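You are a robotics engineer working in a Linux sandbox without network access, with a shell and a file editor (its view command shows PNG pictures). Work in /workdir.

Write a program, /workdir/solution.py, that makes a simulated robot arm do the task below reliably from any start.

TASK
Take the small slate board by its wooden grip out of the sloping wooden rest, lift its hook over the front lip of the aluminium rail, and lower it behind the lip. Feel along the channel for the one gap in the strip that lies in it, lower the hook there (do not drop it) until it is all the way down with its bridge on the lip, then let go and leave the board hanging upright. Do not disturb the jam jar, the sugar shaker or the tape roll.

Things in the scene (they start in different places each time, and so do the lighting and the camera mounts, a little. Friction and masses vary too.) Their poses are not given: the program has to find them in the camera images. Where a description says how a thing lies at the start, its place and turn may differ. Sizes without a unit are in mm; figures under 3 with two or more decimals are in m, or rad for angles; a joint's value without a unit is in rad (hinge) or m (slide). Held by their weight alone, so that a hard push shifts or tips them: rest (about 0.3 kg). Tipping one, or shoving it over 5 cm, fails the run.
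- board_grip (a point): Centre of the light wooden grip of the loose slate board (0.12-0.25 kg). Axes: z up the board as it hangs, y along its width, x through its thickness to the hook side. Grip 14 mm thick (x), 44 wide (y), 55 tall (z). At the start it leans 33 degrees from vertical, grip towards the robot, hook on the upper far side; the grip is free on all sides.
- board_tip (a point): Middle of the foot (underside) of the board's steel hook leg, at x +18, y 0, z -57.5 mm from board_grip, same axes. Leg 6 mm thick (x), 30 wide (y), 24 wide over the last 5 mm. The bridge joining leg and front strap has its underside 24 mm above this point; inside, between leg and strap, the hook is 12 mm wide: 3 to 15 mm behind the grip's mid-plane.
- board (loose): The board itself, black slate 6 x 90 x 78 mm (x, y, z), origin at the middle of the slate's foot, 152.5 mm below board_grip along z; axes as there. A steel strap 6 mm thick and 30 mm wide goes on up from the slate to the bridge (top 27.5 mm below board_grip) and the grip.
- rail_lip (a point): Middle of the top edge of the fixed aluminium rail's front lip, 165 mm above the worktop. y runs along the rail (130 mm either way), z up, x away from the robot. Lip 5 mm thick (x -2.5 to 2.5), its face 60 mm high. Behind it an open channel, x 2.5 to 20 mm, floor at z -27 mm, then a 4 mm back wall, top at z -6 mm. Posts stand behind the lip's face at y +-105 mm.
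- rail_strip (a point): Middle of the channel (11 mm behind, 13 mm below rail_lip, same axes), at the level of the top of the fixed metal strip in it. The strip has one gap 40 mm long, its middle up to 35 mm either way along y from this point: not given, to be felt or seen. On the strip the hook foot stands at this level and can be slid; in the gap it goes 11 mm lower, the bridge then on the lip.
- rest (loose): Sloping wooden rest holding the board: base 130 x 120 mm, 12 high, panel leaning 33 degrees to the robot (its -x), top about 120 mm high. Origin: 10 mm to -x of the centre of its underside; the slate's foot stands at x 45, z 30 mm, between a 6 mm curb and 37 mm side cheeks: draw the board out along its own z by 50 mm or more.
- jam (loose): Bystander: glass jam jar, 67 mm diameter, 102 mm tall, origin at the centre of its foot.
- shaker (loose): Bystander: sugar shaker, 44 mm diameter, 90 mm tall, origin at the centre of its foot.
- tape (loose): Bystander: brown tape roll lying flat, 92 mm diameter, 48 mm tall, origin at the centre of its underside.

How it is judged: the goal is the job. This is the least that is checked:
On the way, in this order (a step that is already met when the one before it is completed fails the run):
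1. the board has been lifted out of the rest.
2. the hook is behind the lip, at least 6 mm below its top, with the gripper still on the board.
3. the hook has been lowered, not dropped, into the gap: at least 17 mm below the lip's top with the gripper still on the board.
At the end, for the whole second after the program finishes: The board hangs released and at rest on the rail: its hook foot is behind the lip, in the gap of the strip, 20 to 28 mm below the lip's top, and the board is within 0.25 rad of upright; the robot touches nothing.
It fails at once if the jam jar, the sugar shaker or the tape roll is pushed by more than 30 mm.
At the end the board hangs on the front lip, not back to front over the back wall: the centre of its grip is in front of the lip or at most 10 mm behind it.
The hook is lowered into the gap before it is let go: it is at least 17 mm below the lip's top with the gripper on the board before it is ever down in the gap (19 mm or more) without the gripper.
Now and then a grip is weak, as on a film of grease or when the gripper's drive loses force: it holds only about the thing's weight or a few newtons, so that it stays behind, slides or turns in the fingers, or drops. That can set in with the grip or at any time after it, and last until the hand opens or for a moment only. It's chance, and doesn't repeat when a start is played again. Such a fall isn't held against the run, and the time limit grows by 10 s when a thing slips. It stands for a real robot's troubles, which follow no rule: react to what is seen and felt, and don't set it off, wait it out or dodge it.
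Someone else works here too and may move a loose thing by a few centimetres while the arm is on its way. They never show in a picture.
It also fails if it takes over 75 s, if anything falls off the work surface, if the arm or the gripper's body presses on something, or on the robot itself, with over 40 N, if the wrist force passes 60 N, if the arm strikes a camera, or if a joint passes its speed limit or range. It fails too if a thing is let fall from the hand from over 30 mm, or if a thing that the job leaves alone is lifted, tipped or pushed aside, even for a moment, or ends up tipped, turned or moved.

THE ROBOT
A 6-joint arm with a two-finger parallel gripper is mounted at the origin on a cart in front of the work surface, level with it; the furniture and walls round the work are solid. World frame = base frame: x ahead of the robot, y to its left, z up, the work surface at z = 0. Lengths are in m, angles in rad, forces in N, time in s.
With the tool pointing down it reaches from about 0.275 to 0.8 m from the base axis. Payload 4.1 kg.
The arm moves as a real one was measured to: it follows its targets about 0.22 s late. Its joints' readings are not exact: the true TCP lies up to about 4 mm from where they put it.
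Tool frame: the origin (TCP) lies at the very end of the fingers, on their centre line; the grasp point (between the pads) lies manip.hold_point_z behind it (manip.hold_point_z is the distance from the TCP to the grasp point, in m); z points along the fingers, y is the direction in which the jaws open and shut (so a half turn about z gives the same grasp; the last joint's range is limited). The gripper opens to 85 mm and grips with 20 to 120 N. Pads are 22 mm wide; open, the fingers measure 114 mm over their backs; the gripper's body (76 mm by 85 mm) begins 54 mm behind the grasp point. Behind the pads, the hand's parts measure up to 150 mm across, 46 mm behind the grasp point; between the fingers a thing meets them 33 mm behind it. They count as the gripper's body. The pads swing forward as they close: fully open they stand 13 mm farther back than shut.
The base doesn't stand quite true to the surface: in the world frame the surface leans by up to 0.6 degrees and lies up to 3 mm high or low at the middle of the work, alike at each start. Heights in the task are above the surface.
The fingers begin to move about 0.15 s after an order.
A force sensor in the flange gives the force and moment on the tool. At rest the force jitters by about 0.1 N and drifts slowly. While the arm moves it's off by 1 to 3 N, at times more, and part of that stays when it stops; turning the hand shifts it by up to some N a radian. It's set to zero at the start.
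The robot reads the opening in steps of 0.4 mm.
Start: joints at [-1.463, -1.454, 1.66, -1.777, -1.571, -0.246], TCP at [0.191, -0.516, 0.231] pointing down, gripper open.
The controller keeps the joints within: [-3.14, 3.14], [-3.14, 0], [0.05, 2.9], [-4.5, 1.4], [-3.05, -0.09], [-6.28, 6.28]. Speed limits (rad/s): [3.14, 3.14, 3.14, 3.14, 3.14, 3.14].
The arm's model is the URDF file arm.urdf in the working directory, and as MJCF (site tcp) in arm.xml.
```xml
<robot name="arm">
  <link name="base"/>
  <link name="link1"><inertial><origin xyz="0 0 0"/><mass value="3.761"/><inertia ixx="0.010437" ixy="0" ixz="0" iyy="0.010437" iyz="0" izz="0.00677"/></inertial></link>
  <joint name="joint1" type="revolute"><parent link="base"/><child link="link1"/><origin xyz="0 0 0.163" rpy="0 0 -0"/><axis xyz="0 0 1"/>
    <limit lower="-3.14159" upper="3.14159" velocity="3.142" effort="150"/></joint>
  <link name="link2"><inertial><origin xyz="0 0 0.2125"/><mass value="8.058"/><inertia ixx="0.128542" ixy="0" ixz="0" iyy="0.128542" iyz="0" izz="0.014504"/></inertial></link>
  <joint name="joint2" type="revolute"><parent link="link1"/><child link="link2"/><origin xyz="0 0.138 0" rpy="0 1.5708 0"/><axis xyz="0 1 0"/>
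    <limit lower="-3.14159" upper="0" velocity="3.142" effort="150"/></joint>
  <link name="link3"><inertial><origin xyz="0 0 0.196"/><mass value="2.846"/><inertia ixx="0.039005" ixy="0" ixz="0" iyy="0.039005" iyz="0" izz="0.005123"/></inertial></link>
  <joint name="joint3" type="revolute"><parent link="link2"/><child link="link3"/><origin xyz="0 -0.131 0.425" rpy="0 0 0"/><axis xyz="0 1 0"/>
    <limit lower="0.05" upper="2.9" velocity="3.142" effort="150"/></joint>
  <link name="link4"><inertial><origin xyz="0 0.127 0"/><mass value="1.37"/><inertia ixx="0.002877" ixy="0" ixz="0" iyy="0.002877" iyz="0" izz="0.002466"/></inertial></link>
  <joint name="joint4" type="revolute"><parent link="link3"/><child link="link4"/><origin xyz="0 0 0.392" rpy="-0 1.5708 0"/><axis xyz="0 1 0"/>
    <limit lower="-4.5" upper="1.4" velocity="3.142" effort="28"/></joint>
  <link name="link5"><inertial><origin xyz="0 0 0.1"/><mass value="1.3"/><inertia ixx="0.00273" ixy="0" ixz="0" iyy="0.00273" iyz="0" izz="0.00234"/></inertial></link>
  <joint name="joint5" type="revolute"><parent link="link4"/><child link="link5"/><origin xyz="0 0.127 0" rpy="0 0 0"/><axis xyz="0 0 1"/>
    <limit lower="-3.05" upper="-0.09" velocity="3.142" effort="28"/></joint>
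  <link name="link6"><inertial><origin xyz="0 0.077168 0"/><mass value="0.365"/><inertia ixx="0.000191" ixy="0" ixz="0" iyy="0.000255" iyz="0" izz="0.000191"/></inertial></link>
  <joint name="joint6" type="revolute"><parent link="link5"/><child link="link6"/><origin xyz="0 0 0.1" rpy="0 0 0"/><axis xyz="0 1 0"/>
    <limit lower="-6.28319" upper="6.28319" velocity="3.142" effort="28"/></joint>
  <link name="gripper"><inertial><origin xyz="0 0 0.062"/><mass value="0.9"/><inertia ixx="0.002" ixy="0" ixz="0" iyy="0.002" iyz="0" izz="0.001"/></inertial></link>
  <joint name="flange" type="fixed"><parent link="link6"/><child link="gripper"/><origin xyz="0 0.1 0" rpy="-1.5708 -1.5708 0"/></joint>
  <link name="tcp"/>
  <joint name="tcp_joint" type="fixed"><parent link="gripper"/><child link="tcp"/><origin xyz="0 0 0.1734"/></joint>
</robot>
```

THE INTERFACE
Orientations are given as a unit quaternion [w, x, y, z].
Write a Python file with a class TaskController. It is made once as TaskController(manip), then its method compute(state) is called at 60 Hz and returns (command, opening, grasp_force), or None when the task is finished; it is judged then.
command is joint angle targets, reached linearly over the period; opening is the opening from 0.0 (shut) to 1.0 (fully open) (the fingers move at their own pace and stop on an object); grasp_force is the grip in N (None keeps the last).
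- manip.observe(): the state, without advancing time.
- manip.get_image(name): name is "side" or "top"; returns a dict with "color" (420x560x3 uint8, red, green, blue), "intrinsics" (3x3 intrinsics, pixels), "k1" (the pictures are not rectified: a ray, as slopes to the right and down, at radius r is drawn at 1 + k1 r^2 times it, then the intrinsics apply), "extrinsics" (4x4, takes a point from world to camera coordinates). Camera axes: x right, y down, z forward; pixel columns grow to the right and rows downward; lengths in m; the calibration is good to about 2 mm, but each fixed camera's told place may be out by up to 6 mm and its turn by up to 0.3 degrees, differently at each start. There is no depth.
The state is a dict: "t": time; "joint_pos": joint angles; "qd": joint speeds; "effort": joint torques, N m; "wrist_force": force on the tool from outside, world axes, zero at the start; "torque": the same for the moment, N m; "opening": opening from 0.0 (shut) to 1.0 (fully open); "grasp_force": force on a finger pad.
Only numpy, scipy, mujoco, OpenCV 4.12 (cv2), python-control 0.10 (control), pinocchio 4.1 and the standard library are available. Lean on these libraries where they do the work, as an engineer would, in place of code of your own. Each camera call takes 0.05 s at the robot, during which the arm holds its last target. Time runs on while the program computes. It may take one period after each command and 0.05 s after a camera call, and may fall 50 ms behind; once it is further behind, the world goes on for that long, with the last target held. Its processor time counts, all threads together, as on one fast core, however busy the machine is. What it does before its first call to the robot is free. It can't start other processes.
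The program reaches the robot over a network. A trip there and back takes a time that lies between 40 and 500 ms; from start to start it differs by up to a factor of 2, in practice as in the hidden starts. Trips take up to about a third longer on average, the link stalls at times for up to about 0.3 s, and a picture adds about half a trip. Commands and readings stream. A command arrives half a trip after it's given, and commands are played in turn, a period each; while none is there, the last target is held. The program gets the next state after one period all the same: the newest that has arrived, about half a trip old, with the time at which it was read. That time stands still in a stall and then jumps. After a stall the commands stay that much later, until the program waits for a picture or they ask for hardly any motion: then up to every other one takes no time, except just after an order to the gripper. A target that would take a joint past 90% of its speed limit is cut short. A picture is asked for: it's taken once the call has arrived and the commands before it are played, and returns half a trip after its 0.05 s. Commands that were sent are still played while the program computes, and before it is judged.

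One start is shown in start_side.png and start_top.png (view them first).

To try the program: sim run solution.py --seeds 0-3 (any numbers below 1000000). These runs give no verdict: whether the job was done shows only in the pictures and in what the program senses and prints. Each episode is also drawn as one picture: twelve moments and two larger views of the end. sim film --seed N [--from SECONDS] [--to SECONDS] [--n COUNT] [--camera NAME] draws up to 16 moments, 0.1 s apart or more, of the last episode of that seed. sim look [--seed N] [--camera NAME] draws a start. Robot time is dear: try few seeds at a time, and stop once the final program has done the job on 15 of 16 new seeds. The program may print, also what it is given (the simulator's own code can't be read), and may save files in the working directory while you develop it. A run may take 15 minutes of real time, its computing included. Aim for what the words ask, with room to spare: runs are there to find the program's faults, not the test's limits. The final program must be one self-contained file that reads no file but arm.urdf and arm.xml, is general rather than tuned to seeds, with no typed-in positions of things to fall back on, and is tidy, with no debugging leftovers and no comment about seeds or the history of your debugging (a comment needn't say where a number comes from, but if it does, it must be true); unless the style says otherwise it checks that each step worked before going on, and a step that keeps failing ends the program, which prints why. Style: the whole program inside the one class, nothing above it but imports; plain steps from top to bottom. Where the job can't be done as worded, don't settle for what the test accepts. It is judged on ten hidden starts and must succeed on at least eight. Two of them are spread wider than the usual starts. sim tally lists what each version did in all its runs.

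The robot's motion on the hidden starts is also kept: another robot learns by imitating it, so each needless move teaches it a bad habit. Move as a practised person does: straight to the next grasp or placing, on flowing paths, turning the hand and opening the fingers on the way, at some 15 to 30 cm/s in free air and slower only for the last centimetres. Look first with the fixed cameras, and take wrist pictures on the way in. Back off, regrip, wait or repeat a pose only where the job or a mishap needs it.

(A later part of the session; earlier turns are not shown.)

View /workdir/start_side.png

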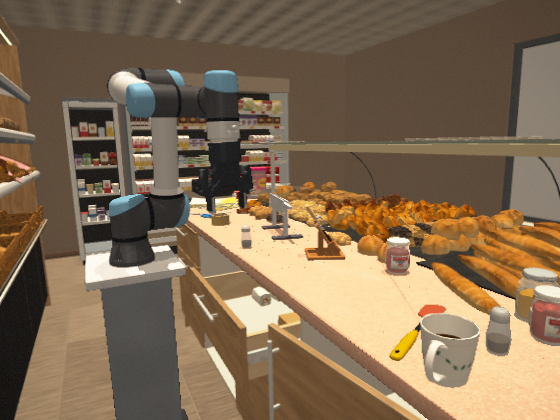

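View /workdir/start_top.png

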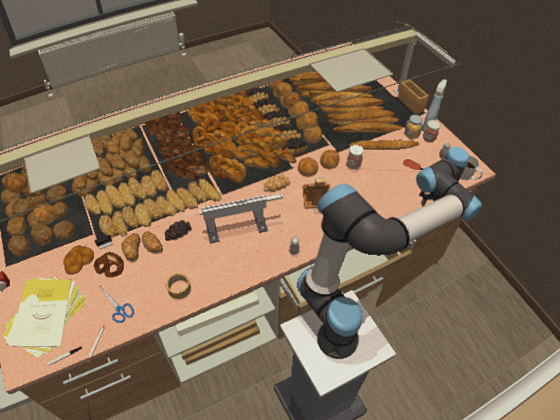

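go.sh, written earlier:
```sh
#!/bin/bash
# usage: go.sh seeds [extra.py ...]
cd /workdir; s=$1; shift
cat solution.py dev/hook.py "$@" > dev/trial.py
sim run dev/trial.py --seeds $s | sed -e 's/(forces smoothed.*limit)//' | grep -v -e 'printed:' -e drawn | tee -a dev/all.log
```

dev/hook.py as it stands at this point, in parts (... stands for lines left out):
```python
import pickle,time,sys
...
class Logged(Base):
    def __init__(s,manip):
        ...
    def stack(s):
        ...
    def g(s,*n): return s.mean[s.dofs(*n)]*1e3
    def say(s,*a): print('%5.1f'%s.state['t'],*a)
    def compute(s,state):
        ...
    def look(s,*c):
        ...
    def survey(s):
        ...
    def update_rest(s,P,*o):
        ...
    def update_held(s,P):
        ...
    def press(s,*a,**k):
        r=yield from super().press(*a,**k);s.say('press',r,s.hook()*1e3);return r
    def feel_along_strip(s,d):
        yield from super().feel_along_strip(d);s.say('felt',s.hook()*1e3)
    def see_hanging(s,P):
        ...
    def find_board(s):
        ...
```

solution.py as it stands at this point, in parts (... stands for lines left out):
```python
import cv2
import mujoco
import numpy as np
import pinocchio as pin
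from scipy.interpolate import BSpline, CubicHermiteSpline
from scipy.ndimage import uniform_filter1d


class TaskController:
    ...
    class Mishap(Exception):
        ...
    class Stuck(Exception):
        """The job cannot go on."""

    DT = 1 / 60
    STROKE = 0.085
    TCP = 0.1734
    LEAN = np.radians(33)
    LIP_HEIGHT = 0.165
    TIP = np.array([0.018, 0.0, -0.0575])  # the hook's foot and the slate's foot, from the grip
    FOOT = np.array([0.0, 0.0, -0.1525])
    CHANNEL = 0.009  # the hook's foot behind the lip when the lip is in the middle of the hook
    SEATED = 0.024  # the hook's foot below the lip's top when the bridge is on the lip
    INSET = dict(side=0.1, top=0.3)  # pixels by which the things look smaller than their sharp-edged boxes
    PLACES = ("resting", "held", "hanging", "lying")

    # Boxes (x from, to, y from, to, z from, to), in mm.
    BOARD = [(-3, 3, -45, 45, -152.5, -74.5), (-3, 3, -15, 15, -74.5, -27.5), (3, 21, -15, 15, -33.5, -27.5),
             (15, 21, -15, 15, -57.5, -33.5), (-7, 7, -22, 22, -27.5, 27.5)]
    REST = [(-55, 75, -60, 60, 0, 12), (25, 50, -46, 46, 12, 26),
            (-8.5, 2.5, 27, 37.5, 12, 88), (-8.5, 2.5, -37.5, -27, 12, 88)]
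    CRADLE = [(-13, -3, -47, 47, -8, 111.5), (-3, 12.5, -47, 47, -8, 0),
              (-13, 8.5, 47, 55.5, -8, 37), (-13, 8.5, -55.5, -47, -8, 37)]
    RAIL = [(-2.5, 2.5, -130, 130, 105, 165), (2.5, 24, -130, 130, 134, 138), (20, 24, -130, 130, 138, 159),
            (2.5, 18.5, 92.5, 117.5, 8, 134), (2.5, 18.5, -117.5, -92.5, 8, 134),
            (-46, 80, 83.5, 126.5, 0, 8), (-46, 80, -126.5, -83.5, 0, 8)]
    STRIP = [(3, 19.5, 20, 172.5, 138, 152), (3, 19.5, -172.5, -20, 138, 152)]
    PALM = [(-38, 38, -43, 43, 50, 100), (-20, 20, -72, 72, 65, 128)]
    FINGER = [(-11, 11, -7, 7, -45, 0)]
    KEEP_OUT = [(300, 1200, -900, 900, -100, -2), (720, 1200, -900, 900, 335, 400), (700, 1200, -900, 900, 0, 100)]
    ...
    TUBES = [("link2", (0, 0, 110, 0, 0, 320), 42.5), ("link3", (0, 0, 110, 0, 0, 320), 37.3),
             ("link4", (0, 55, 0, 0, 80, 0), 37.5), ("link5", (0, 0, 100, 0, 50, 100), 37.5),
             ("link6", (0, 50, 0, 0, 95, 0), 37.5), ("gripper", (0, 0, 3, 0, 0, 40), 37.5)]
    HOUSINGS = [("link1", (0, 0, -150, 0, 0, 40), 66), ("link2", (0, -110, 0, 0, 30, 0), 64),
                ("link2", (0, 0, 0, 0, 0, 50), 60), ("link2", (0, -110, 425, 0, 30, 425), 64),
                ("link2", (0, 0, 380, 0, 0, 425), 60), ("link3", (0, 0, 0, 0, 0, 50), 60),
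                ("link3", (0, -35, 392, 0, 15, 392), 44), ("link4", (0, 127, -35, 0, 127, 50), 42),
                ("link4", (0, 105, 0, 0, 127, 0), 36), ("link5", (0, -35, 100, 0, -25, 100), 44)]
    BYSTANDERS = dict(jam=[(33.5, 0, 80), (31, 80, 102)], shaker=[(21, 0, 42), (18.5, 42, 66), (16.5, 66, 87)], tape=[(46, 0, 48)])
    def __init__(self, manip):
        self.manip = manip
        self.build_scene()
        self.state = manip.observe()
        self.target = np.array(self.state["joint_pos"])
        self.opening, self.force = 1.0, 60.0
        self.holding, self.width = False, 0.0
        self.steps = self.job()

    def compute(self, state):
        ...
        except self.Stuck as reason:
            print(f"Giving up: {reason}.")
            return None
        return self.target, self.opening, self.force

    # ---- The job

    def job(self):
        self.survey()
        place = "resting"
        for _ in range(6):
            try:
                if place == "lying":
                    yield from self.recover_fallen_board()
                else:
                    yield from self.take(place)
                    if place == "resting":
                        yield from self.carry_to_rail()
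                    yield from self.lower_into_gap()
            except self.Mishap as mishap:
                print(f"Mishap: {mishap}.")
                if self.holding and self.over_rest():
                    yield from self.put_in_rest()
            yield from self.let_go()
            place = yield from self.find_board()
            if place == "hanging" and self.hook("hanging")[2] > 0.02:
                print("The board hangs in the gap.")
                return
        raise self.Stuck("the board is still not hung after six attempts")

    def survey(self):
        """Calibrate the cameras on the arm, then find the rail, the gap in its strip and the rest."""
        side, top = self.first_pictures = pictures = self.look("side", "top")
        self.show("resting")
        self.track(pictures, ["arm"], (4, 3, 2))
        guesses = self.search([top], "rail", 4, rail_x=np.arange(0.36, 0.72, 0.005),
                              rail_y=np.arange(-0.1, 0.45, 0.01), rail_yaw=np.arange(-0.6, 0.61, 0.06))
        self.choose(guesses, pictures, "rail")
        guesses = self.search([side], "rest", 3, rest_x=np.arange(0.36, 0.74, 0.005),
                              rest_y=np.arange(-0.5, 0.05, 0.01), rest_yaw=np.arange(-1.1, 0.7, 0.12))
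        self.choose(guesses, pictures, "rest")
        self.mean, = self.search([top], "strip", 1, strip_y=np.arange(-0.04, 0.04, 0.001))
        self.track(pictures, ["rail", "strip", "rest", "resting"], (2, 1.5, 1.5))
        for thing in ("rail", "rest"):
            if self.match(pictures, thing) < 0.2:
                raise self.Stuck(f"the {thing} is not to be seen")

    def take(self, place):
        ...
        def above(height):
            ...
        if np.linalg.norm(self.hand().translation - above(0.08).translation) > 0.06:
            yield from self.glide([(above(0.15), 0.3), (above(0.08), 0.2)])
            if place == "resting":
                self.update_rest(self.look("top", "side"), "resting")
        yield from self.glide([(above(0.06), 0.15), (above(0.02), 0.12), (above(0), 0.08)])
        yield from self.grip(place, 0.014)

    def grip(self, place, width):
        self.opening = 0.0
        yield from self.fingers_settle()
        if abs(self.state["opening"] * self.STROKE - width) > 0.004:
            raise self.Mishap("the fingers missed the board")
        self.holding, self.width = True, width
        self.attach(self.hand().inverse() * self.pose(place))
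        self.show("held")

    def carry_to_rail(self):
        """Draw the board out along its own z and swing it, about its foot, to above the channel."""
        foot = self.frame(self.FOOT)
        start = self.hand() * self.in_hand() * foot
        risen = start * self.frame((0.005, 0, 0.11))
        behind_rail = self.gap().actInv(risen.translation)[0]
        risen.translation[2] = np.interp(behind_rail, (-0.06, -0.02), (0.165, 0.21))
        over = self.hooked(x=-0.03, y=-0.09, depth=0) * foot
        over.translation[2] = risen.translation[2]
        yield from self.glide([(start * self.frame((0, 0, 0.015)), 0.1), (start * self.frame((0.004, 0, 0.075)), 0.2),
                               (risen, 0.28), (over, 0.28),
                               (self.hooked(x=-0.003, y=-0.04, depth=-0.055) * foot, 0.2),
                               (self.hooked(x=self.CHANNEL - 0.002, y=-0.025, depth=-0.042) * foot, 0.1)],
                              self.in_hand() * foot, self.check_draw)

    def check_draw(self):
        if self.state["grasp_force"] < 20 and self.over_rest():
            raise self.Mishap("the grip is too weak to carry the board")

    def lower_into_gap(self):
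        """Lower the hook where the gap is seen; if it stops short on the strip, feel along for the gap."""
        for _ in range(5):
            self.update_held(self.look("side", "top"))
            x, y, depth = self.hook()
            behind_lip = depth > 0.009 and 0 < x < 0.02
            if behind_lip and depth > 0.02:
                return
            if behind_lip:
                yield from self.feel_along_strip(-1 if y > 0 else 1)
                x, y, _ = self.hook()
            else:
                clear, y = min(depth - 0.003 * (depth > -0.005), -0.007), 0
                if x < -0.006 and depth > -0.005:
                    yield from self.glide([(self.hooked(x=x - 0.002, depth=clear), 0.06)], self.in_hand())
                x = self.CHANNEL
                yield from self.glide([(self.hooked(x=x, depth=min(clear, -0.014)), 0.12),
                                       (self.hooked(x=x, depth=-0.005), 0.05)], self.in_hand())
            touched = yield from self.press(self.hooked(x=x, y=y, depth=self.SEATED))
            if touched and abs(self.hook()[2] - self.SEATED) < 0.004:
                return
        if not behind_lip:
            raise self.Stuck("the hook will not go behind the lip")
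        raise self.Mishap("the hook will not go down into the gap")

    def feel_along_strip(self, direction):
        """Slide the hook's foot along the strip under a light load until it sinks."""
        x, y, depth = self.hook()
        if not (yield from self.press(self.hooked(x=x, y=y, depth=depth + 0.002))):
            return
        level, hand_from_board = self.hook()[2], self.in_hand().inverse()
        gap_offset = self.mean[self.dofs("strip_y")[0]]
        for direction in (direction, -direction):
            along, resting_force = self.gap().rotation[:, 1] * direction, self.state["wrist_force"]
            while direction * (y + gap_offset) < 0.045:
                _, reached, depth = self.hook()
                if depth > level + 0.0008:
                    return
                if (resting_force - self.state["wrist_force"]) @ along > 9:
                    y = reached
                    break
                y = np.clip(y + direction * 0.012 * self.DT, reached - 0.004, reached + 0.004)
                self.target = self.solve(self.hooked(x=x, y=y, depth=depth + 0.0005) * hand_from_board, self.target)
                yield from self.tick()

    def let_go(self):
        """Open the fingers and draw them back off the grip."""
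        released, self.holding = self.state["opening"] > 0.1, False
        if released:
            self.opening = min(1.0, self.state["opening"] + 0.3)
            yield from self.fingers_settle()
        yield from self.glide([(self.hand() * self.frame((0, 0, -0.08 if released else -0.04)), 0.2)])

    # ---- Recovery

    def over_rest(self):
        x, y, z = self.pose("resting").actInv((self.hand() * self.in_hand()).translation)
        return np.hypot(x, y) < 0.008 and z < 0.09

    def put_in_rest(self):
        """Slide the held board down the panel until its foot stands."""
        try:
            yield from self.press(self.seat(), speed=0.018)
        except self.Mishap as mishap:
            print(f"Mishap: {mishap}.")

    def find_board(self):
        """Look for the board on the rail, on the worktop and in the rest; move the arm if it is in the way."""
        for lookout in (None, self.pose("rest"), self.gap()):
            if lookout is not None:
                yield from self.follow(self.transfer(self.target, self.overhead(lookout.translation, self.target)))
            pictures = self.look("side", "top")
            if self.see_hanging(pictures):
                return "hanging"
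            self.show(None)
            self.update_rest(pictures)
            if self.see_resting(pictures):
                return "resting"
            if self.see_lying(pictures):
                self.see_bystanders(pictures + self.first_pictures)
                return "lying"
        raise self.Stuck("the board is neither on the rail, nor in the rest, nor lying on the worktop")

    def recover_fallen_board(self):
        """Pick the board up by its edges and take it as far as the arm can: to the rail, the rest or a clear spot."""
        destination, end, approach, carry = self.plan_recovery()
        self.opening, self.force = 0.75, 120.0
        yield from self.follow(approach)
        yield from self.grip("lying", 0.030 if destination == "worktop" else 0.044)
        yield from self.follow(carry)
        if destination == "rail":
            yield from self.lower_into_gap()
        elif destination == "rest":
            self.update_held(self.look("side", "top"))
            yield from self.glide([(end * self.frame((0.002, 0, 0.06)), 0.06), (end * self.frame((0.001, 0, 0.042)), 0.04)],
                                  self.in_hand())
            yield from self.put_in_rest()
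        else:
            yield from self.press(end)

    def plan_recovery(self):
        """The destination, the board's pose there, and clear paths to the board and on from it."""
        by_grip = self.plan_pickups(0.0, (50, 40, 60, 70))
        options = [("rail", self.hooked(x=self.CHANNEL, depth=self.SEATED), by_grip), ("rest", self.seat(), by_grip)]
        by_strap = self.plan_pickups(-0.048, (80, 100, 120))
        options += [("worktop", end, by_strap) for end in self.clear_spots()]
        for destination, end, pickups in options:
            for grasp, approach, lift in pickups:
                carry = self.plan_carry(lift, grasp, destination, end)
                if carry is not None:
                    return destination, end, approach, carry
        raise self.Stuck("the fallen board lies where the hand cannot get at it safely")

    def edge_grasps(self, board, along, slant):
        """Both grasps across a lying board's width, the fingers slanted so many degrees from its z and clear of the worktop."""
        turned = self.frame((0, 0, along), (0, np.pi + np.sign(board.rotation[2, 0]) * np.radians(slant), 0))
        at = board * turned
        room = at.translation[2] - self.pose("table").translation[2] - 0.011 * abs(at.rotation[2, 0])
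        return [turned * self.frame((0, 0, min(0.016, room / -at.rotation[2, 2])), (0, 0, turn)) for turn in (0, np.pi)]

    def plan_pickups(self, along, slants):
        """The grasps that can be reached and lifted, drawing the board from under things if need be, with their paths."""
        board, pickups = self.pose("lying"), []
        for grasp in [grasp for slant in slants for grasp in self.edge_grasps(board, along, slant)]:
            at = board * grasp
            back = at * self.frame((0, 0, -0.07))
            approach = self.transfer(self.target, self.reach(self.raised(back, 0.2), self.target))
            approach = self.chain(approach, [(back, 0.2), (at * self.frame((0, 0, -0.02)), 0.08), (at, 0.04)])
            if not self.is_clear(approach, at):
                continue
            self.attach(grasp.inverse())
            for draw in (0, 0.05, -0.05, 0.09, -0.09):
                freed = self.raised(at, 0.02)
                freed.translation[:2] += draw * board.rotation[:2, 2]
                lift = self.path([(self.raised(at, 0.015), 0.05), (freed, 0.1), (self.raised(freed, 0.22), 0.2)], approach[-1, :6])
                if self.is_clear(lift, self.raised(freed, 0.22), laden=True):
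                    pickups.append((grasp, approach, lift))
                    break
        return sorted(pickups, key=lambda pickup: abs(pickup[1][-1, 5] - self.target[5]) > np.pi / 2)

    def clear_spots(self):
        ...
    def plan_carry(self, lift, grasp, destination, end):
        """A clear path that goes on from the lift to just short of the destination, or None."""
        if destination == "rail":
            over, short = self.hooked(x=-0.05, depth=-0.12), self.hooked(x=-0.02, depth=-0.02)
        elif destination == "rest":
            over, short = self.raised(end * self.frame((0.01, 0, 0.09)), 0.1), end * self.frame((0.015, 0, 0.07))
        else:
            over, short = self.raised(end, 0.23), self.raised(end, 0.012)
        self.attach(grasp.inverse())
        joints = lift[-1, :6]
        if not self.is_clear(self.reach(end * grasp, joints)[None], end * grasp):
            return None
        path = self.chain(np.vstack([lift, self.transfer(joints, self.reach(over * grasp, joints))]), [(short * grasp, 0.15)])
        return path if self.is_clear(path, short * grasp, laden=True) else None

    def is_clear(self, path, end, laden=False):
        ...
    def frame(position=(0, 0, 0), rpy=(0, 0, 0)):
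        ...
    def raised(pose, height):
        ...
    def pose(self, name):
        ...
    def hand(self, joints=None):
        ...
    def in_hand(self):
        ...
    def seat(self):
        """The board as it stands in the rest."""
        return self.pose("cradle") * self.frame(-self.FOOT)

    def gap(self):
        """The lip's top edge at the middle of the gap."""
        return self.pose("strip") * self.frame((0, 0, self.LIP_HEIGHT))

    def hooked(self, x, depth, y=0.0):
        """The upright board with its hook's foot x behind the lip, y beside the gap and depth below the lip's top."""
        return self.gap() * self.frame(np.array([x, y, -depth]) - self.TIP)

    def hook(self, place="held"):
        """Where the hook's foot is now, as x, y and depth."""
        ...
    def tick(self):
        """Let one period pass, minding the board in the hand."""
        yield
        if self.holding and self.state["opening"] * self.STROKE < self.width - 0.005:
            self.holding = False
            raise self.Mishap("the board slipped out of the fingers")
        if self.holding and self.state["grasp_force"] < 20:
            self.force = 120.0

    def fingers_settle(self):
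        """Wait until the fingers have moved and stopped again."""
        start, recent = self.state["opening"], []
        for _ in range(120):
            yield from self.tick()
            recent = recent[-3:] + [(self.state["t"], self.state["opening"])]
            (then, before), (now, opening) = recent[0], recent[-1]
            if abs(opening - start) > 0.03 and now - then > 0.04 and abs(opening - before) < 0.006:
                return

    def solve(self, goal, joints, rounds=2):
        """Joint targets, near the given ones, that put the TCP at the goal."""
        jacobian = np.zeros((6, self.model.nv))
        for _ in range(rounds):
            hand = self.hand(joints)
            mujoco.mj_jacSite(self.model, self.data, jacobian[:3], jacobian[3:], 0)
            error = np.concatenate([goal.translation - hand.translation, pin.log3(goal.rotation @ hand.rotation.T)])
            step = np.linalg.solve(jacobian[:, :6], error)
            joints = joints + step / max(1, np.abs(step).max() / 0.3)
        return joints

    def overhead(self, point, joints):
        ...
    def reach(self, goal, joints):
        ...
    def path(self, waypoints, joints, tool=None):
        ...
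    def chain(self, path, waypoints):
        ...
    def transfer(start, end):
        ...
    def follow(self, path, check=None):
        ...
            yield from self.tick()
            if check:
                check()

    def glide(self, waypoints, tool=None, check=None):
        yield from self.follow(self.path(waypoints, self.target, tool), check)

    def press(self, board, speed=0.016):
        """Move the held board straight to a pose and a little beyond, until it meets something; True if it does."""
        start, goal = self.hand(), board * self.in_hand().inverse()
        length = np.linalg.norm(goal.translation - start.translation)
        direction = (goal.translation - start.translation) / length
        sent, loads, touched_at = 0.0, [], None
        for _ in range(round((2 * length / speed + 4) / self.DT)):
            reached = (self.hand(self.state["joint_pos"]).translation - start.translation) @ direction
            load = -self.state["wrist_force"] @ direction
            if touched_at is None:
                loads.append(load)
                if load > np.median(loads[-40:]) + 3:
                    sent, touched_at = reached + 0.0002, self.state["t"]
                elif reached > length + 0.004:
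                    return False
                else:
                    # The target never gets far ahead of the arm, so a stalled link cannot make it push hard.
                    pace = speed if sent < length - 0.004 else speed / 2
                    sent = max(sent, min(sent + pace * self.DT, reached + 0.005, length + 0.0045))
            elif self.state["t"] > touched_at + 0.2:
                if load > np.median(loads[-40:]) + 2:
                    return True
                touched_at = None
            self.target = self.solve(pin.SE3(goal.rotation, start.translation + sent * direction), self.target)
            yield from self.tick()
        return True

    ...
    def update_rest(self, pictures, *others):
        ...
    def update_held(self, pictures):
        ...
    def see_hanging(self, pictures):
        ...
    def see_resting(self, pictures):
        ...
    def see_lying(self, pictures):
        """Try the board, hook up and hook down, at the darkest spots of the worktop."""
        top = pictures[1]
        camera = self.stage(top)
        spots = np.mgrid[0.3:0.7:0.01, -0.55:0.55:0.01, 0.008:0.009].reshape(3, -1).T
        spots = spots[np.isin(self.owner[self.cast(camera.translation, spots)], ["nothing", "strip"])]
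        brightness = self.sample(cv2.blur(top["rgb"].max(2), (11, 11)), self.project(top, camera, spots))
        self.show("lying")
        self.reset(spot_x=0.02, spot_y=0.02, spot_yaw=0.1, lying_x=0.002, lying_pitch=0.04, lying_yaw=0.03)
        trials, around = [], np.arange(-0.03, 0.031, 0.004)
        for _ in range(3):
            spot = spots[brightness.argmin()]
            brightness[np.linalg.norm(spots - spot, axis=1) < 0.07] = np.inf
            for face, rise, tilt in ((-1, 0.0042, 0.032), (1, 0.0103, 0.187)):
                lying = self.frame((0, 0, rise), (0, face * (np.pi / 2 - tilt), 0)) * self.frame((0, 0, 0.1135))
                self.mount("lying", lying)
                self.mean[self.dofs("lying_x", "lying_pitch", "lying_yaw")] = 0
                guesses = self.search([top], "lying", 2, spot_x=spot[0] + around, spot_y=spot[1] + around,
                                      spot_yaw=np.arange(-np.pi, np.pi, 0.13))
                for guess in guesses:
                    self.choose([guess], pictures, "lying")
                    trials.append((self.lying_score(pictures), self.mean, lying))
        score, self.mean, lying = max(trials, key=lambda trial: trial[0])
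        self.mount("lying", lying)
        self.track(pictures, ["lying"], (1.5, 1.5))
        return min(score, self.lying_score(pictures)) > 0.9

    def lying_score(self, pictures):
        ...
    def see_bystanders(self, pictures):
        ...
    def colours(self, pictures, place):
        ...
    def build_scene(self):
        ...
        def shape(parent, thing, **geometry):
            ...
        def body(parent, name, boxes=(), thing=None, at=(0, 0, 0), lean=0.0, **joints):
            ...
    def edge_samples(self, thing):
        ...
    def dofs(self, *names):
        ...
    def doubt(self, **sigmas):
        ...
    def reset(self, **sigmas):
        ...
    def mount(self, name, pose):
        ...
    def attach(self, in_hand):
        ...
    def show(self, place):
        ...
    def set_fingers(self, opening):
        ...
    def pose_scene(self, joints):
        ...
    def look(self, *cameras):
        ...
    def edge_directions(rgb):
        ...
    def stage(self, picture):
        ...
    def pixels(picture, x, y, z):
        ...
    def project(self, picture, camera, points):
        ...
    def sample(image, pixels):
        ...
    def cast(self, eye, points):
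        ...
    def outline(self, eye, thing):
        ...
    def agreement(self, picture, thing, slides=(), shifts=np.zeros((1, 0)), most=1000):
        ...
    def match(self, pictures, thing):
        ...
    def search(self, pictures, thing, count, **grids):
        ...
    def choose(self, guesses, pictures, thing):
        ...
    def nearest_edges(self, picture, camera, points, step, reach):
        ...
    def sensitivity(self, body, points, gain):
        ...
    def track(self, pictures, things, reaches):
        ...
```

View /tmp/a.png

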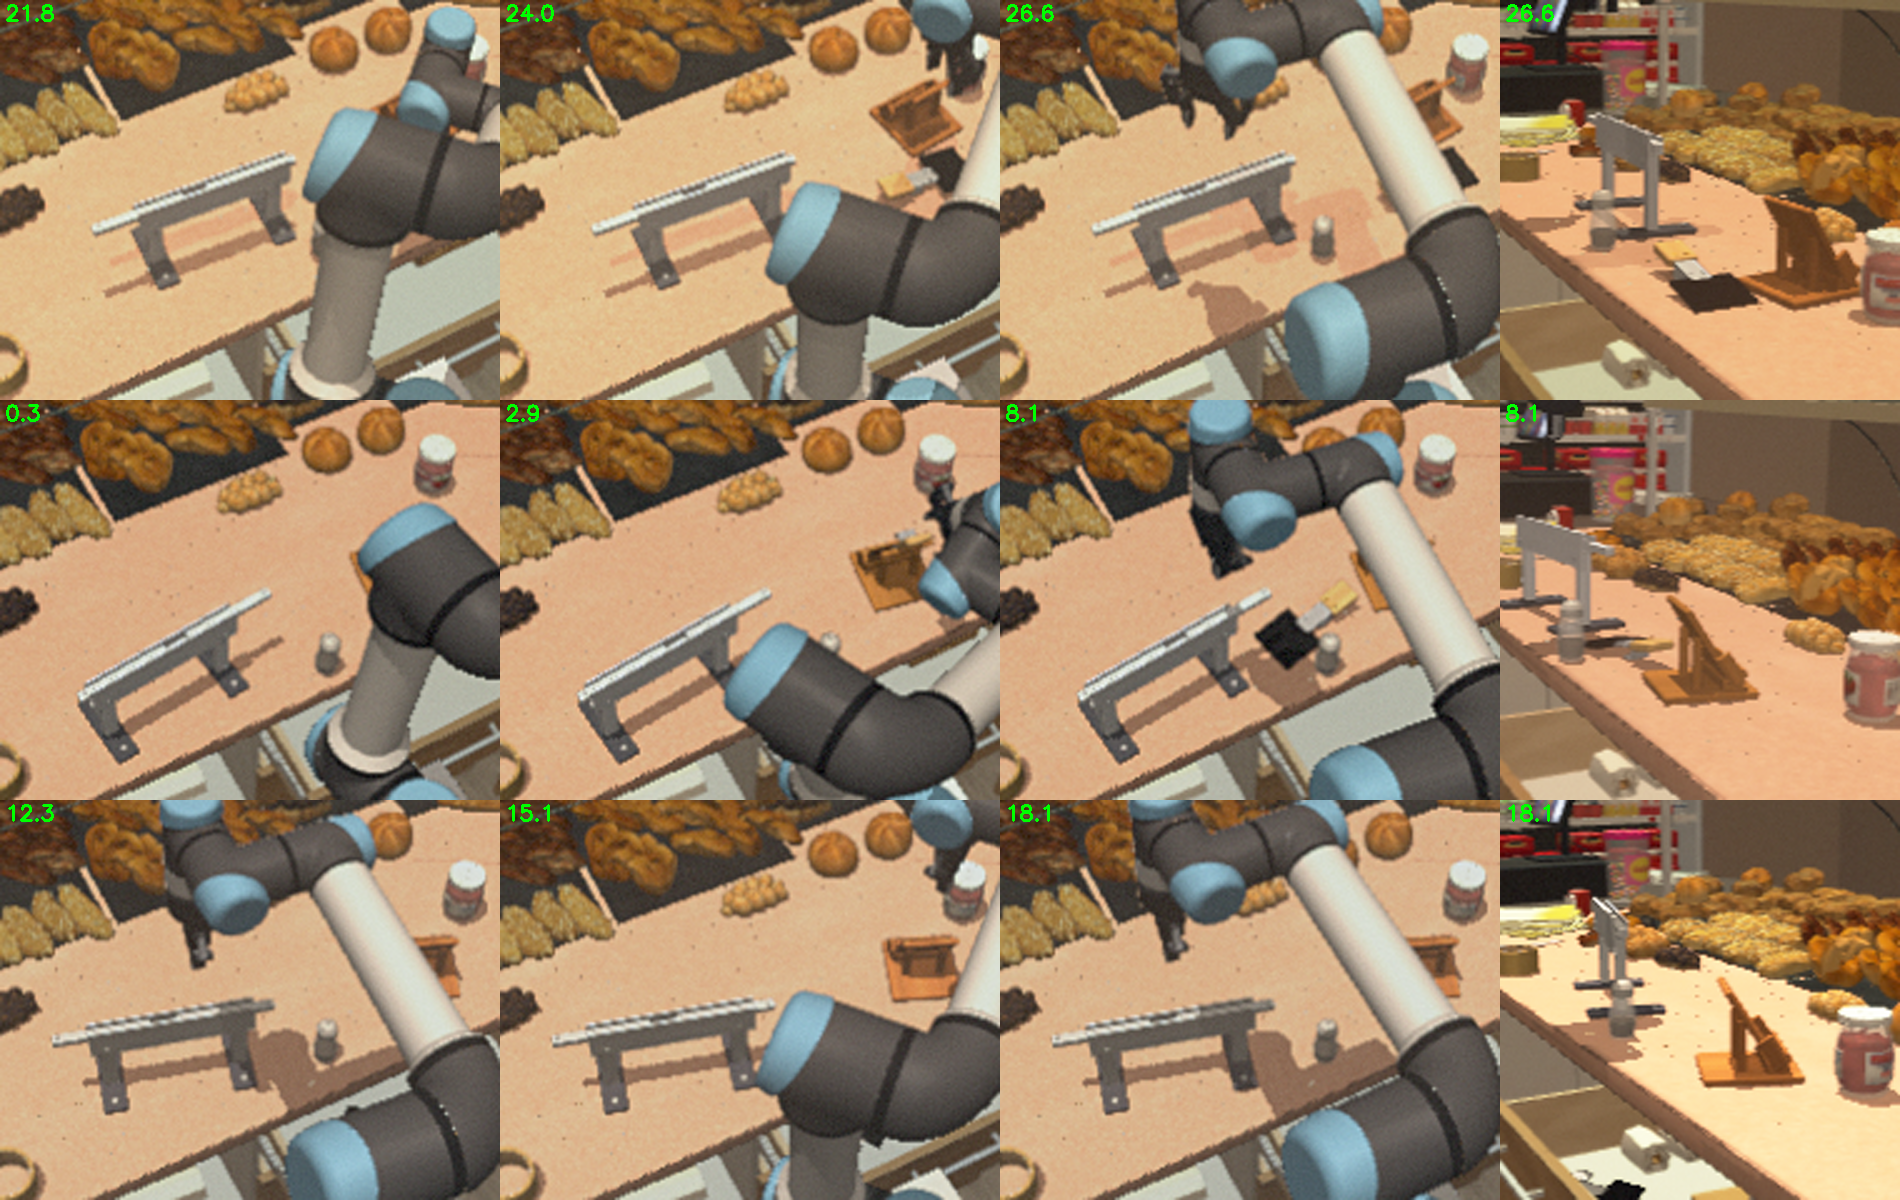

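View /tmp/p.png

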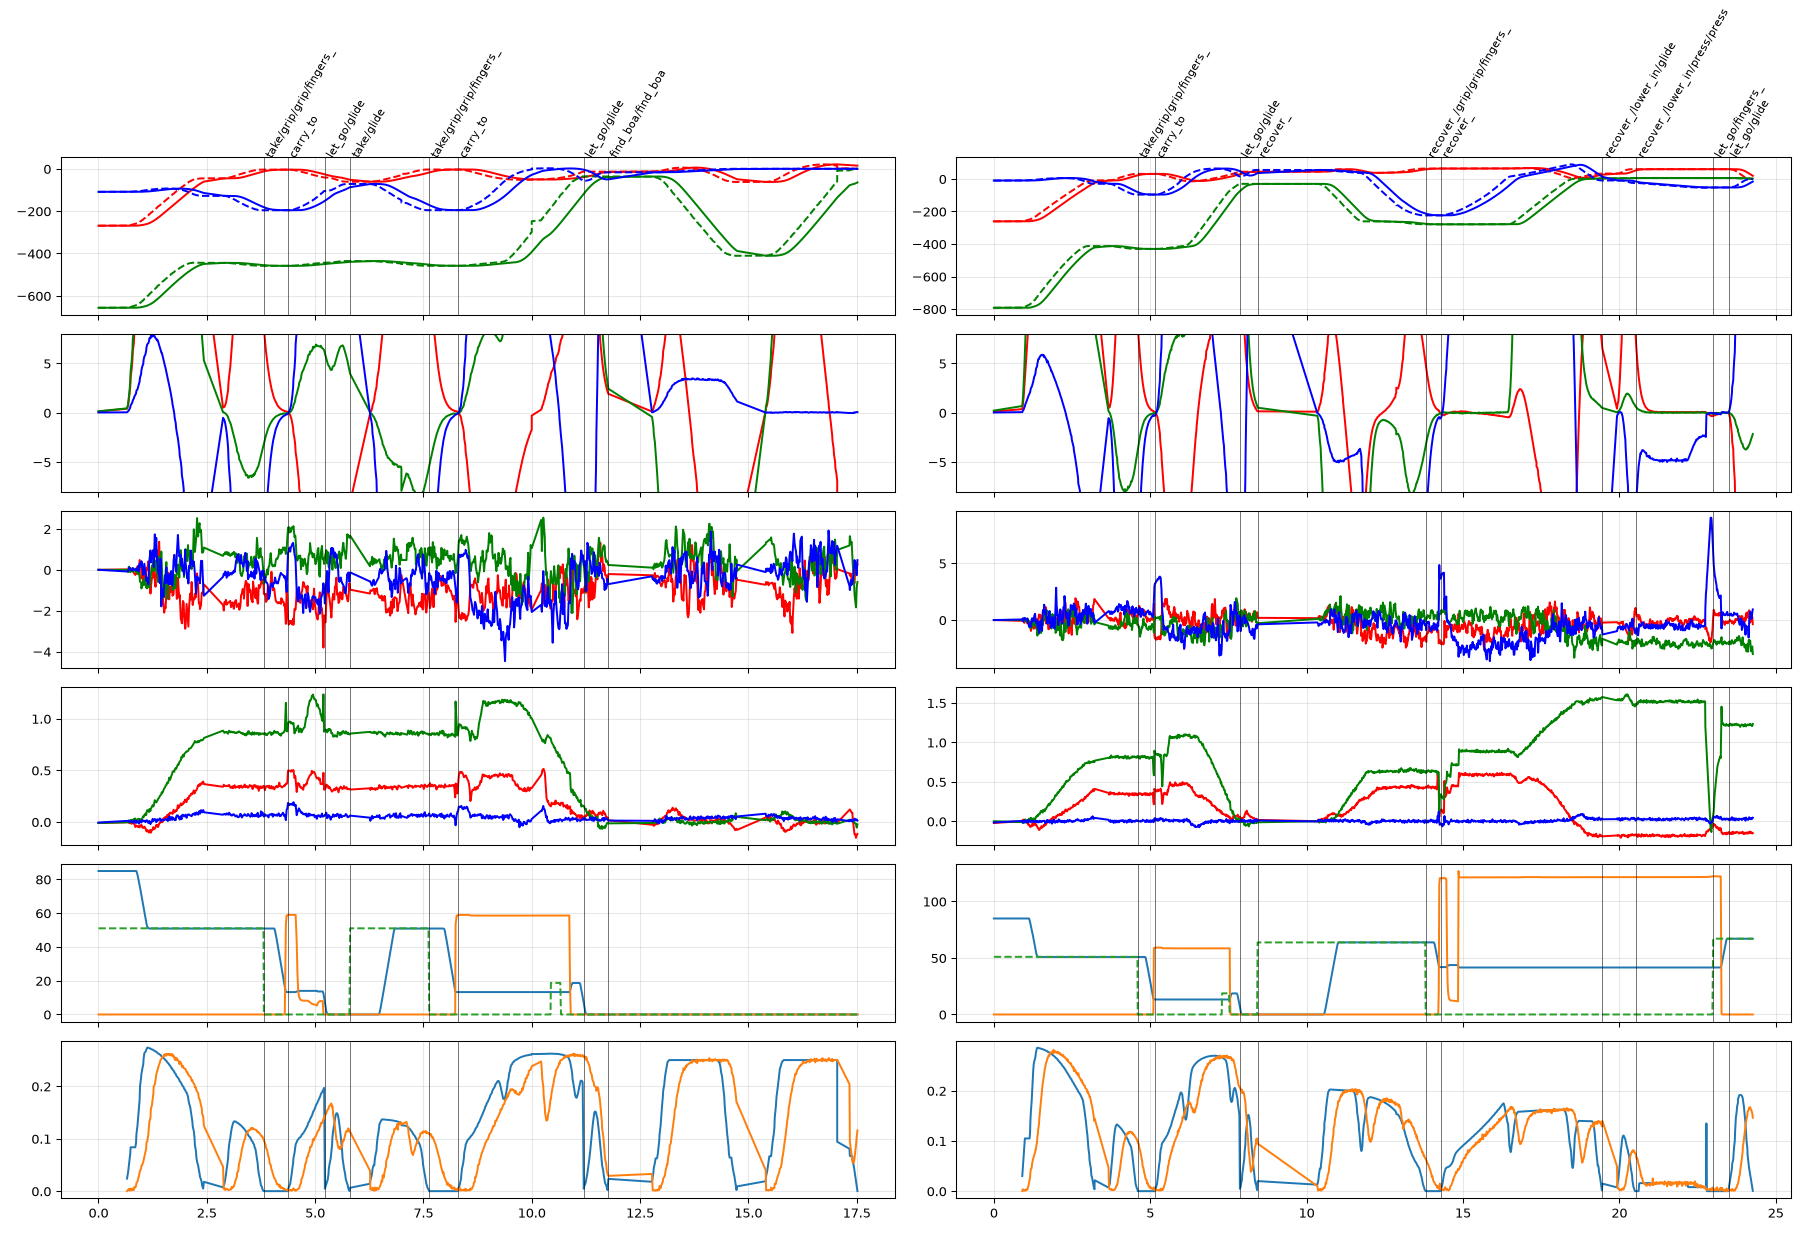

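```bash
cd /workdir; python3 - <<'E'
s=open('solution.py').read()
def rep(a,b):
    global s
    assert s.count(a)==1,(s.count(a),a); s=s.replace(a,b)
def block(a,b,new):
    global s
    i=s.index(a);j=s.index(b);assert i<j;s=s[:i]+new+s[j:]
block('    def lower_into_gap(','    # ---- Recovery','''    def lower_into_gap(self):
        """Lower the hook where the gap is seen; if it stops short on the strip, feel along for the gap."""
        for _ in range(4):
            self.update_held(self.look("side", "top"))
            x, y, depth = self.hook()
            behind_lip = depth > 0.009 and 0 < x < 0.02
            if behind_lip and depth > self.SEATED - 0.004:
                return
            if behind_lip:
                yield from self.move_hook((self.CHANNEL, y, depth - 0.003, 0.03))
                yield from self.feel_along_strip()
            else:
                if depth > -0.007:
                    yield from self.move_hook((x, y, -0.014, 0.06))
                yield from self.move_hook((self.CHANNEL, 0, min(depth / 2, -0.014), 0.12), (self.CHANNEL, 0, -0.005, 0.05))
            touched = yield from self.press(self.hooked(self.CHANNEL, 0, self.SEATED), self.gap())
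            if touched and abs(self.hook()[2] - self.SEATED) < 0.004:
                return
        if self.hook()[2] < 0.009:
            raise self.Stuck("the hook will not go behind the lip")
        raise self.Mishap("the hook will not go down into the gap")

    def move_hook(self, *guides):
        yield from self.glide([(self.hooked(x, y, depth), speed) for x, y, depth, speed in guides], self.in_hand())

    def feel_along_strip(self):
        """Slide the hook's foot along the strip under a light load, towards the seen gap first, until it sinks."""
        if not (yield from self.press(self.hooked(self.CHANNEL, 0, self.hook()[2] + 0.003), self.gap())):
            return
        _, y, level = self.hook()
        gap_offset, = self.mean[self.dofs("strip_y")]
        hand_on_board, force_at_rest = self.in_hand().inverse(), self.state["wrist_force"]
        for direction in (-1, 1) if y > 0 else (1, -1):
            while direction * (y + gap_offset) < 0.045:
                _, reached, depth = self.hook()
                if depth > level + 0.0008:
                    return
                if (force_at_rest - self.state["wrist_force"]) @ self.gap().rotation[:, 1] * direction > 9:
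                    y = reached
                    break
                y = np.clip(y + direction * 0.012 * self.DT, reached - 0.004, reached + 0.004)
                self.target = self.solve(self.hooked(self.CHANNEL, y, depth + 0.0005) * hand_on_board, self.target)
                yield from self.tick()

    def let_go(self):
        """Open the fingers and draw them back off the board."""
        self.holding = False
        self.opening = (self.width + 0.025) / self.STROKE
        yield from self.wait(2, until=lambda: self.state["opening"] * self.STROKE > self.width + 0.003)
        yield from self.glide([(self.hand() * self.frame((0, 0, -0.08)), 0.2)])

''')
block('    def job(','    def survey(','''    def job(self):
        self.survey()
        place = "resting"
        for _ in range(6):
            try:
                if place == "lying":
                    yield from self.recover_fallen_board()
                else:
                    yield from self.take(place)
                    if place == "resting":
                        yield from self.carry_to_rail()
                    yield from self.lower_into_gap()
                yield from self.let_go()
            except self.Mishap as mishap:
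                print(f"Mishap: {mishap}.")
                yield from self.back_off()
            place = yield from self.find_board()
            if place == "hanging" and self.hook("hanging")[2] > self.SEATED - 0.004:
                print("The board hangs in the gap.")
                return
        raise self.Stuck("the board is still not hung after six attempts")

''')
block('    def grip(','    def carry_to_rail','''    def grip(self, place, width):
        """Close the fingers and check that they stop on something of the right width."""
        self.opening, self.width = 0.0, width
        yield from self.wait(1.5, until=lambda: self.state["grasp_force"] > 40 or self.state["opening"] < 0.05)
        if abs(self.state["opening"] * self.STROKE - width) > 0.004:
            raise self.Mishap("the fingers missed the board")
        self.holding = True
        self.attach(self.hand().inverse() * self.pose(place))
        self.show("held")

''')
block('    def over_rest(','    def find_board','''    def back_off(self):
        """After a mishap, set the board down if it is still in the hand, and get the fingers off it."""
        if self.holding and self.over_rest():
            with contextlib.suppress(self.Mishap):
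                yield from self.press(self.seat(), self.seat())
        if self.width:
            yield from self.let_go()
        else:
            yield from self.glide([(self.hand() * self.frame((0, 0, -0.02)), 0.1)])
            yield from self.wait(0.3)

    def over_rest(self):
        board = self.hand() * self.in_hand()
        x, y, z = self.pose("resting").actInv(board.translation)
        return np.hypot(x, y) < 0.008 and z < 0.09

''')
rep('import cv2\n','import contextlib\n\nimport cv2\n')
rep('''            self.holding = False
            raise self.Mishap("the board slipped''','''            self.holding, self.width = False, 0.0
            raise self.Mishap("the board slipped''')
block('    def fingers_settle(','    def solve(','''    def wait(self, seconds, until=lambda: False):
        for _ in range(round(seconds / self.DT)):
            yield from self.tick()
            if until():
                return

''')
rep('''    def press(self, board, speed=0.016):
        """Move the held board straight to a pose and a little beyond, until it meets something; True if it does."""
        start, goal = self.hand(), board * self.in_hand().inverse()
        length = np.linalg.norm(goal.translation - start.translation)
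        direction = (goal.translation - start.translation) / length
        sent, loads, touched_at = 0.0, [], None
        for _ in range(round((2 * length / speed + 4) / self.DT)):''','''    def press(self, board, axes, speed=0.016):
        """Lower the held board along the axes' z to the level of a pose and a little beyond; True if it meets something."""
        start, direction = self.hand(), -axes.rotation[:, 2]
        length = (board.translation - (start * self.in_hand()).translation) @ direction
        sent, loads, touched_at = 0.0, [], None
        for _ in range(round((2 * length / speed + 4) / self.DT)):''')
rep('pin.SE3(goal.rotation, start.translation + sent * direction)','pin.SE3(start.rotation, start.translation + sent * direction)')
rep('''    def hooked(self, x, depth, y=0.0):''','''    def hooked(self, x, y, depth):''')
import re
s=s.replace('self.hooked(x=-0.03, y=-0.09, depth=0)','self.hooked(-0.03, -0.09, 0)').replace('self.hooked(x=-0.003, y=-0.04, depth=-0.055)','self.hooked(-0.003, -0.04, -0.055)').replace('self.hooked(x=self.CHANNEL - 0.002, y=-0.025, depth=-0.042)','self.hooked(self.CHANNEL - 0.002, -0.025, -0.042)')
s=s.replace('self.hooked(x=self.CHANNEL, depth=self.SEATED)','self.hooked(self.CHANNEL, 0, self.SEATED)').replace('self.hooked(x=-0.05, depth=-0.12), self.hooked(x=-0.02, depth=-0.02)','self.hooked(-0.05, 0, -0.12), self.hooked(-0.02, 0, -0.02)')
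rep('''            yield from self.put_in_rest()
        else:
            yield from self.press(end)
''','''            yield from self.press(end, end)
        else:
            yield from self.press(end, self.frame())
''')
rep('destination, end, approach, carry = self.plan_recovery()','destination, end, width, approach, carry = self.plan_recovery()')
rep('0.030 if destination == "worktop" else 0.044)','width)')
block('    def plan_recovery(','    def edge_grasps','''    def plan_recovery(self):
        """The destination, the board's pose there, the width gripped, and clear paths to the board and on from it."""
        by_grip = self.plan_pickups(0.0, 0.044, (50, 40, 32, 60, 70))
        options = [("rail", self.hooked(self.CHANNEL, 0, self.SEATED), by_grip), ("rest", self.seat(), by_grip)]
        if len(by_grip) < 6:
            steep = self.plan_pickups(-0.048, 0.030, (80, 100, 120)) + self.plan_pickups(-0.005, 0.044, (80, 100, 120))
            options += [("worktop", end, steep) for end in self.clear_spots()]
        for destination, end, pickups in options:
            for grasp, width, approach, lift in pickups:
                carry = self.plan_carry(lift, grasp, destination, end)
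                if carry is not None:
                    return destination, end, width, approach, carry
        raise self.Stuck("the arm has no safe way to pick up the fallen board and hang it")

''')
rep('def plan_pickups(self, along, slants)','def plan_pickups(self, along, width, slants)')
rep('pickups.append((grasp, approach, lift))','pickups.append((grasp, width, approach, lift))')
rep('abs(pickup[1][-1, 5]','abs(pickup[2][-1, 5]')
# search for a lying board
rep('''            pictures = self.look("side", "top")
            if self.see_hanging''','''            pictures = self.look("side", "top")
            if self.see_hanging''')
rep('''        """Try the board, hook up and hook down, at the darkest spots of the worktop."""''','''        """Try the board, hook up and hook down, where it was last and at the darkest spots of the worktop."""''')
rep('''        trials, around = [], np.arange(-0.03, 0.031, 0.004)
        for _ in range(3):
            spot = spots[brightness.argmin()]
            brightness[np.linalg.norm(spots - spot, axis=1) < 0.07] = np.inf
''','''        candidates = [self.last_slate]
        for _ in range(3):
            candidates.append(spots[brightness.argmin()])
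            brightness[np.linalg.norm(spots - candidates[-1], axis=1) < 0.07] = np.inf
        trials, around = [], np.arange(-0.03, 0.031, 0.004)
        for spot in candidates:
''')
rep('guesses = self.search([top], "lying"','guesses = self.search(pictures, "lying"')
rep('* self.frame((0, 0, 0.1135))','* self.frame(-self.SLATE)')
rep('''    FOOT = np.array([0.0, 0.0, -0.1525])
''','''    FOOT = np.array([0.0, 0.0, -0.1525])
    SLATE = np.array([0.0, 0.0, -0.1135])
''')
rep("# the hook's foot and the slate's foot, from the grip","# from the grip: the hook's foot, the slate's foot and its middle")
rep('''        self.holding = False
        self.opening = (self.width''','''        self.holding = False
        self.last_slate = (self.hand() * self.in_hand()).act(self.SLATE)
        self.opening = (self.width''')
rep('''        self.holding, self.width = False, 0.0
        self.steps''','''        self.holding, self.width = False, 0.0
        self.last_slate = None
        self.steps''')
rep('''            self.holding, self.width = False, 0.0
            raise''','''            self.holding, self.width = False, 0.0
            self.last_slate = (self.hand() * self.in_hand()).act(self.SLATE)
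            raise''')
open('solution.py','w').write(s)
E
sed -i 's/def feel_along_strip(s,d)/def feel_along_strip(s)/; s/super().feel_along_strip(d)/super().feel_along_strip()/' dev/hook.py
cat > dev/inject.py <<'E'
class Inject(Logged):
    n=0
    def survey(s):
        super().survey()
        k=min(CASES,key=lambda x:abs(x-s.g('rest_x')[0]));s.case=CASES[k];print('CASE',s.case);c=s.case
        if c[0]=='gap': s.mean[s.dofs('strip_y')]+=c[1]
        if c[0]=='moved': s.mean[s.dofs('rest_x','rest_y','rest_yaw')]+=c[1]
        s.hand()
    def check_draw(s):
        s.n+=1
        if s.case[0]=='weak' and s.n==s.case[1]: raise s.Mishap('pretend weak')
        if s.case[0]=='slide':
            if s.n==130: s.opening=.18
            if s.n==130+s.case[1]: s.opening=0
        if s.case[0] not in('slide',): super().check_draw()
    def lower_into_gap(s):
        if s.case[0]=='onstrip':
            s.case=('',);s.update_held(s.look('side','top'));y=-.03 if s.g('strip_y')[0]>0 else .03
            yield from s.move_hook((s.CHANNEL,y,-.02,.1),(s.CHANNEL,y,-.005,.05));yield from s.press(s.hooked(s.CHANNEL,0,.013),s.gap());return
        yield from super().lower_into_gap()
    def carry_to_rail(s):
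        if s.case[0]=='lay':
            x,y,yaw,lean=s.case[1];s.case=('',);foot=s.frame(s.FOOT);st=s.hand()*s.in_hand()*foot;e=s.frame((x,y,.004),(0,lean,yaw))
            yield from s.glide([(st*s.frame((.004,0,.075)),.15),(s.raised(st*s.frame((.004,0,.1)),.08),.2),(s.raised(e,.2),.2),(e,.08)],s.in_hand()*foot);yield from s.wait(.4)
            s.holding=False;s.opening=1;yield from s.wait(.7);yield from s.glide([(s.hand()*s.frame((0,0,-.07)),.1)]);yield from s.glide([(s.raised(s.hand(),.1),.2)]);s.last_slate=e.translation;s.width=0;raise s.Mishap('laid down')
        yield from super().carry_to_rail()
    def plan_recovery(s):
        r=super().plan_recovery();s.say('plan',r[0],r[1].translation*1e3,r[2],s.g('shaker_x','shaker_y','jam_x','jam_y'));return r
    def grip(s,p,w):
        try: yield from super().grip(p,w)
        finally: s.say('grip',p,round(s.state['opening']*85,1))
TaskController=Inject
E
cat > /tmp/c.py <<'E'
CASES={600.4:('gap',.02),513.2:('gap',-.0068),495.4:('slide',9),554.7:('weak',25),616.2:('onstrip',),511.6:('moved',[.035,-.03,.15])}
E
dev/go.sh 28-33 dev/inject.py /tmp/c.py
```

```text
seed 28: ran (17.02 s, 0.62 s of it while the program computed)
  peaks : {'wrist_N': 24.15, 'joint_speed': 0.39}
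      0.3 rest [ 599.6  -91.5 -110.9] rail [455.7 161.3 193.3 -30.9]
    CASE ('gap', 0.02)
      3.5 rest moved [  0.    0.8 -10.4] m 0.63
      5.0 grip resting 13.3
      7.9 held [ 0.2 -1.9  0.6  8.3 -0.1] m 0.56 hook [  7.5 -27.3 -43.9]
     10.4 press True [ 9.8 -0.1 11.9]
     10.7 held [ 0.2 -1.6  0.   7.7 -0.2] m 0.52 hook [ 9.3  0.1 12.2]
     11.7 press True [ 9.3  0.1 12.2]
     13.0 felt [  8.8 -11.9  13. ]
     14.3 press True [  9.4 -15.4  23.1]
     15.6 hanging True m 0.46 [100.  100.   12.9] [ 10.9 -15.6  23.4] [ -7.5 -40.2]
    The board hangs in the gap.
    dev/data/run_18399114650.pkl
seed 29: ran (16.4 s, 0.68 s of it while the program computed)
  peaks : {'wrist_N': 22.59, 'joint_speed': 0.28}
      0.2 rest [ 512.9 -294.4 -222.5] rail [493.6  72.6  70.2  25.9]
    CASE ('gap', -0.0068)
      2.7 rest moved [ 1.1  0.9 -6.5] m 0.60
      4.2 grip resting 13.3
      7.5 held [ 0.1  0.6  0.4 -0.6 -0.1] m 0.54 hook [  6.9 -25.8 -44.1]
     10.7 press True [10.  -0.1 18.5]
     11.0 held [ 0.1  0.2 -0.7 -0.3 -0.2] m 0.53 hook [ 9.8 -0.8 18.9]
     12.0 press True [ 9.4 -0.8 19. ]
     12.7 felt [ 8.9  4.4 19.8]
     13.6 press True [ 9.5  7.5 23.7]
     14.9 hanging True m 0.42 [100.   98.9  20.7] [11.   7.6 24.1] [  5.6 -43.4]
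    The board hangs in the gap.
    dev/data/run_18406269244.pkl
seed 30: ran (11.5 s, 2.27 s of it while the program computed)
  peaks : {'wrist_N': 6.46, 'joint_speed': 0.28}
      0.4 rest [ 494.9 -295.1 -240.2] rail [447.4  97.4  88.   -8.9]
    CASE ('slide', 9)
      2.9 rest moved [-0.1 -1.7  7.8] m 0.61
      4.6 grip resting 13.3
    Mishap: the board slipped out of the fingers.
      8.3 hanging False m 0.01 [ 4.3 85.1 15.3] [ 10.5 -59.3  22.4] [71.5 -5.8]
      8.3 rest moved [ -2.    0.8 -12.8] m 0.54
      8.3 found lying [416.4 194.9  30.1] -0.98 [-0.3  0.9  0.2]
    Giving up: the arm has no safe way to pick up the fallen board and hang it.
    WEAK 7.0-7.2 12
    dev/data/run_18390066676.pkl
seed 31: ran (14.38 s, 0.56 s of it while the program computed)
  peaks : {'wrist_N': 21.54, 'joint_speed': 0.28}
      0.2 rest [ 511.8 -200.6  294.5] rail [490.9 138.  290.3 -23.1]
    CASE ('moved', [0.035, -0.03, 0.15])
      2.9 rest moved [ -33.9   30.9 -162.2] m 0.45
      4.6 grip resting 13.3
      7.6 held [ 0.1 -0.8 -0.5 18.4 -0.1] m 0.50 hook [  7.  -27.1 -42.8]
     11.6 press True [ 9.7 -0.2 23.5]
     13.1 hanging True m 0.40 [100.   99.   12.6] [11.3 -0.3 23.5] [  0.8 -28.8]
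    The board hangs in the gap.
    dev/data/run_18392495324.pkl
seed 32: ran (19.82 s, 0.61 s of it while the program computed)
  peaks : {'wrist_N': 16.32, 'joint_speed': 0.35}
      0.3 rest [ 554.7 -244.9 -475.4] rail [515.7  58.8  24.7  28.7]
    CASE ('weak', 25)
      3.1 rest moved [ 0.2 -0.6  1.5] m 0.62
      4.6 grip resting 13.3
    Mishap: pretend weak.
      7.9 press True [  41.3 -339.    44.4]
      9.3 hanging False m 0.04 [  0.  100.    0.6] [ 7.2 22.8 29.3] [94.  38.2]
      9.3 rest moved [ 0.8 -1.2 -7.7] m 0.58
      9.3 found resting [ 522.7 -230.   156.2] 0.54 [-0.5  0.2  0.8]
     10.8 grip resting 13.3
     13.8 held [ 0.1 -0.5  0.5  7.3 -0.1] m 0.52 hook [  6.7 -26.1 -44. ]
     16.8 press True [ 9.7 -0.  19.3]
     17.0 held [ 0.  -0.5 -3.7 10.8 -0.1] m 0.53 hook [ 9.1  0.1 23.5]
     18.4 hanging True m 0.44 [100.   96.2   0. ] [11.  -0.  24.1] [ 14.1 -30.8]
    The board hangs in the gap.
    WEAK 14.0-14.1 7
    dev/data/run_18446053444.pkl
seed 33: ran (21.22 s, 0.53 s of it while the program computed)
  peaks : {'wrist_N': 17.36, 'joint_speed': 0.29}
      0.3 rest [ 615.1 -194.5  218.1] rail [ 465.8  123.1 -266.9  -11.2]
    CASE ('onstrip',)
      3.2 rest moved [ 0.2 -0.4  8.3] m 0.63
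      4.7 grip resting 13.3
      8.2 held [ 0.2  2.2  1.7  4.  -0.1] m 0.50 hook [  7.5 -24.1 -45.2]
     10.9 press True [ 9.5 30.2 10.1]
     12.3 hanging True m 0.32 [90.3 56.7 25.3] [11.9 29.4  3.2] [  3.1 -14.9]
     13.7 grip hanging 13.3
     14.0 held [-0.3  0.8 -8.6 -7.5  0.2] m 0.49 hook [12.  29.7 12.5]
     14.9 press True [ 9.5 29.8 10.7]
     17.3 felt [ 8.9  5.9 11.5]
     18.5 press True [ 9.6  2.5 21.6]
     19.8 hanging True m 0.42 [ 98.9 100.   23. ] [11.1  2.5 22.2] [ -8.4 -21.2]
    The board hangs in the gap.
    WEAK 14.1-14.5 26
    dev/data/run_18451250455.pkl
6 run
```

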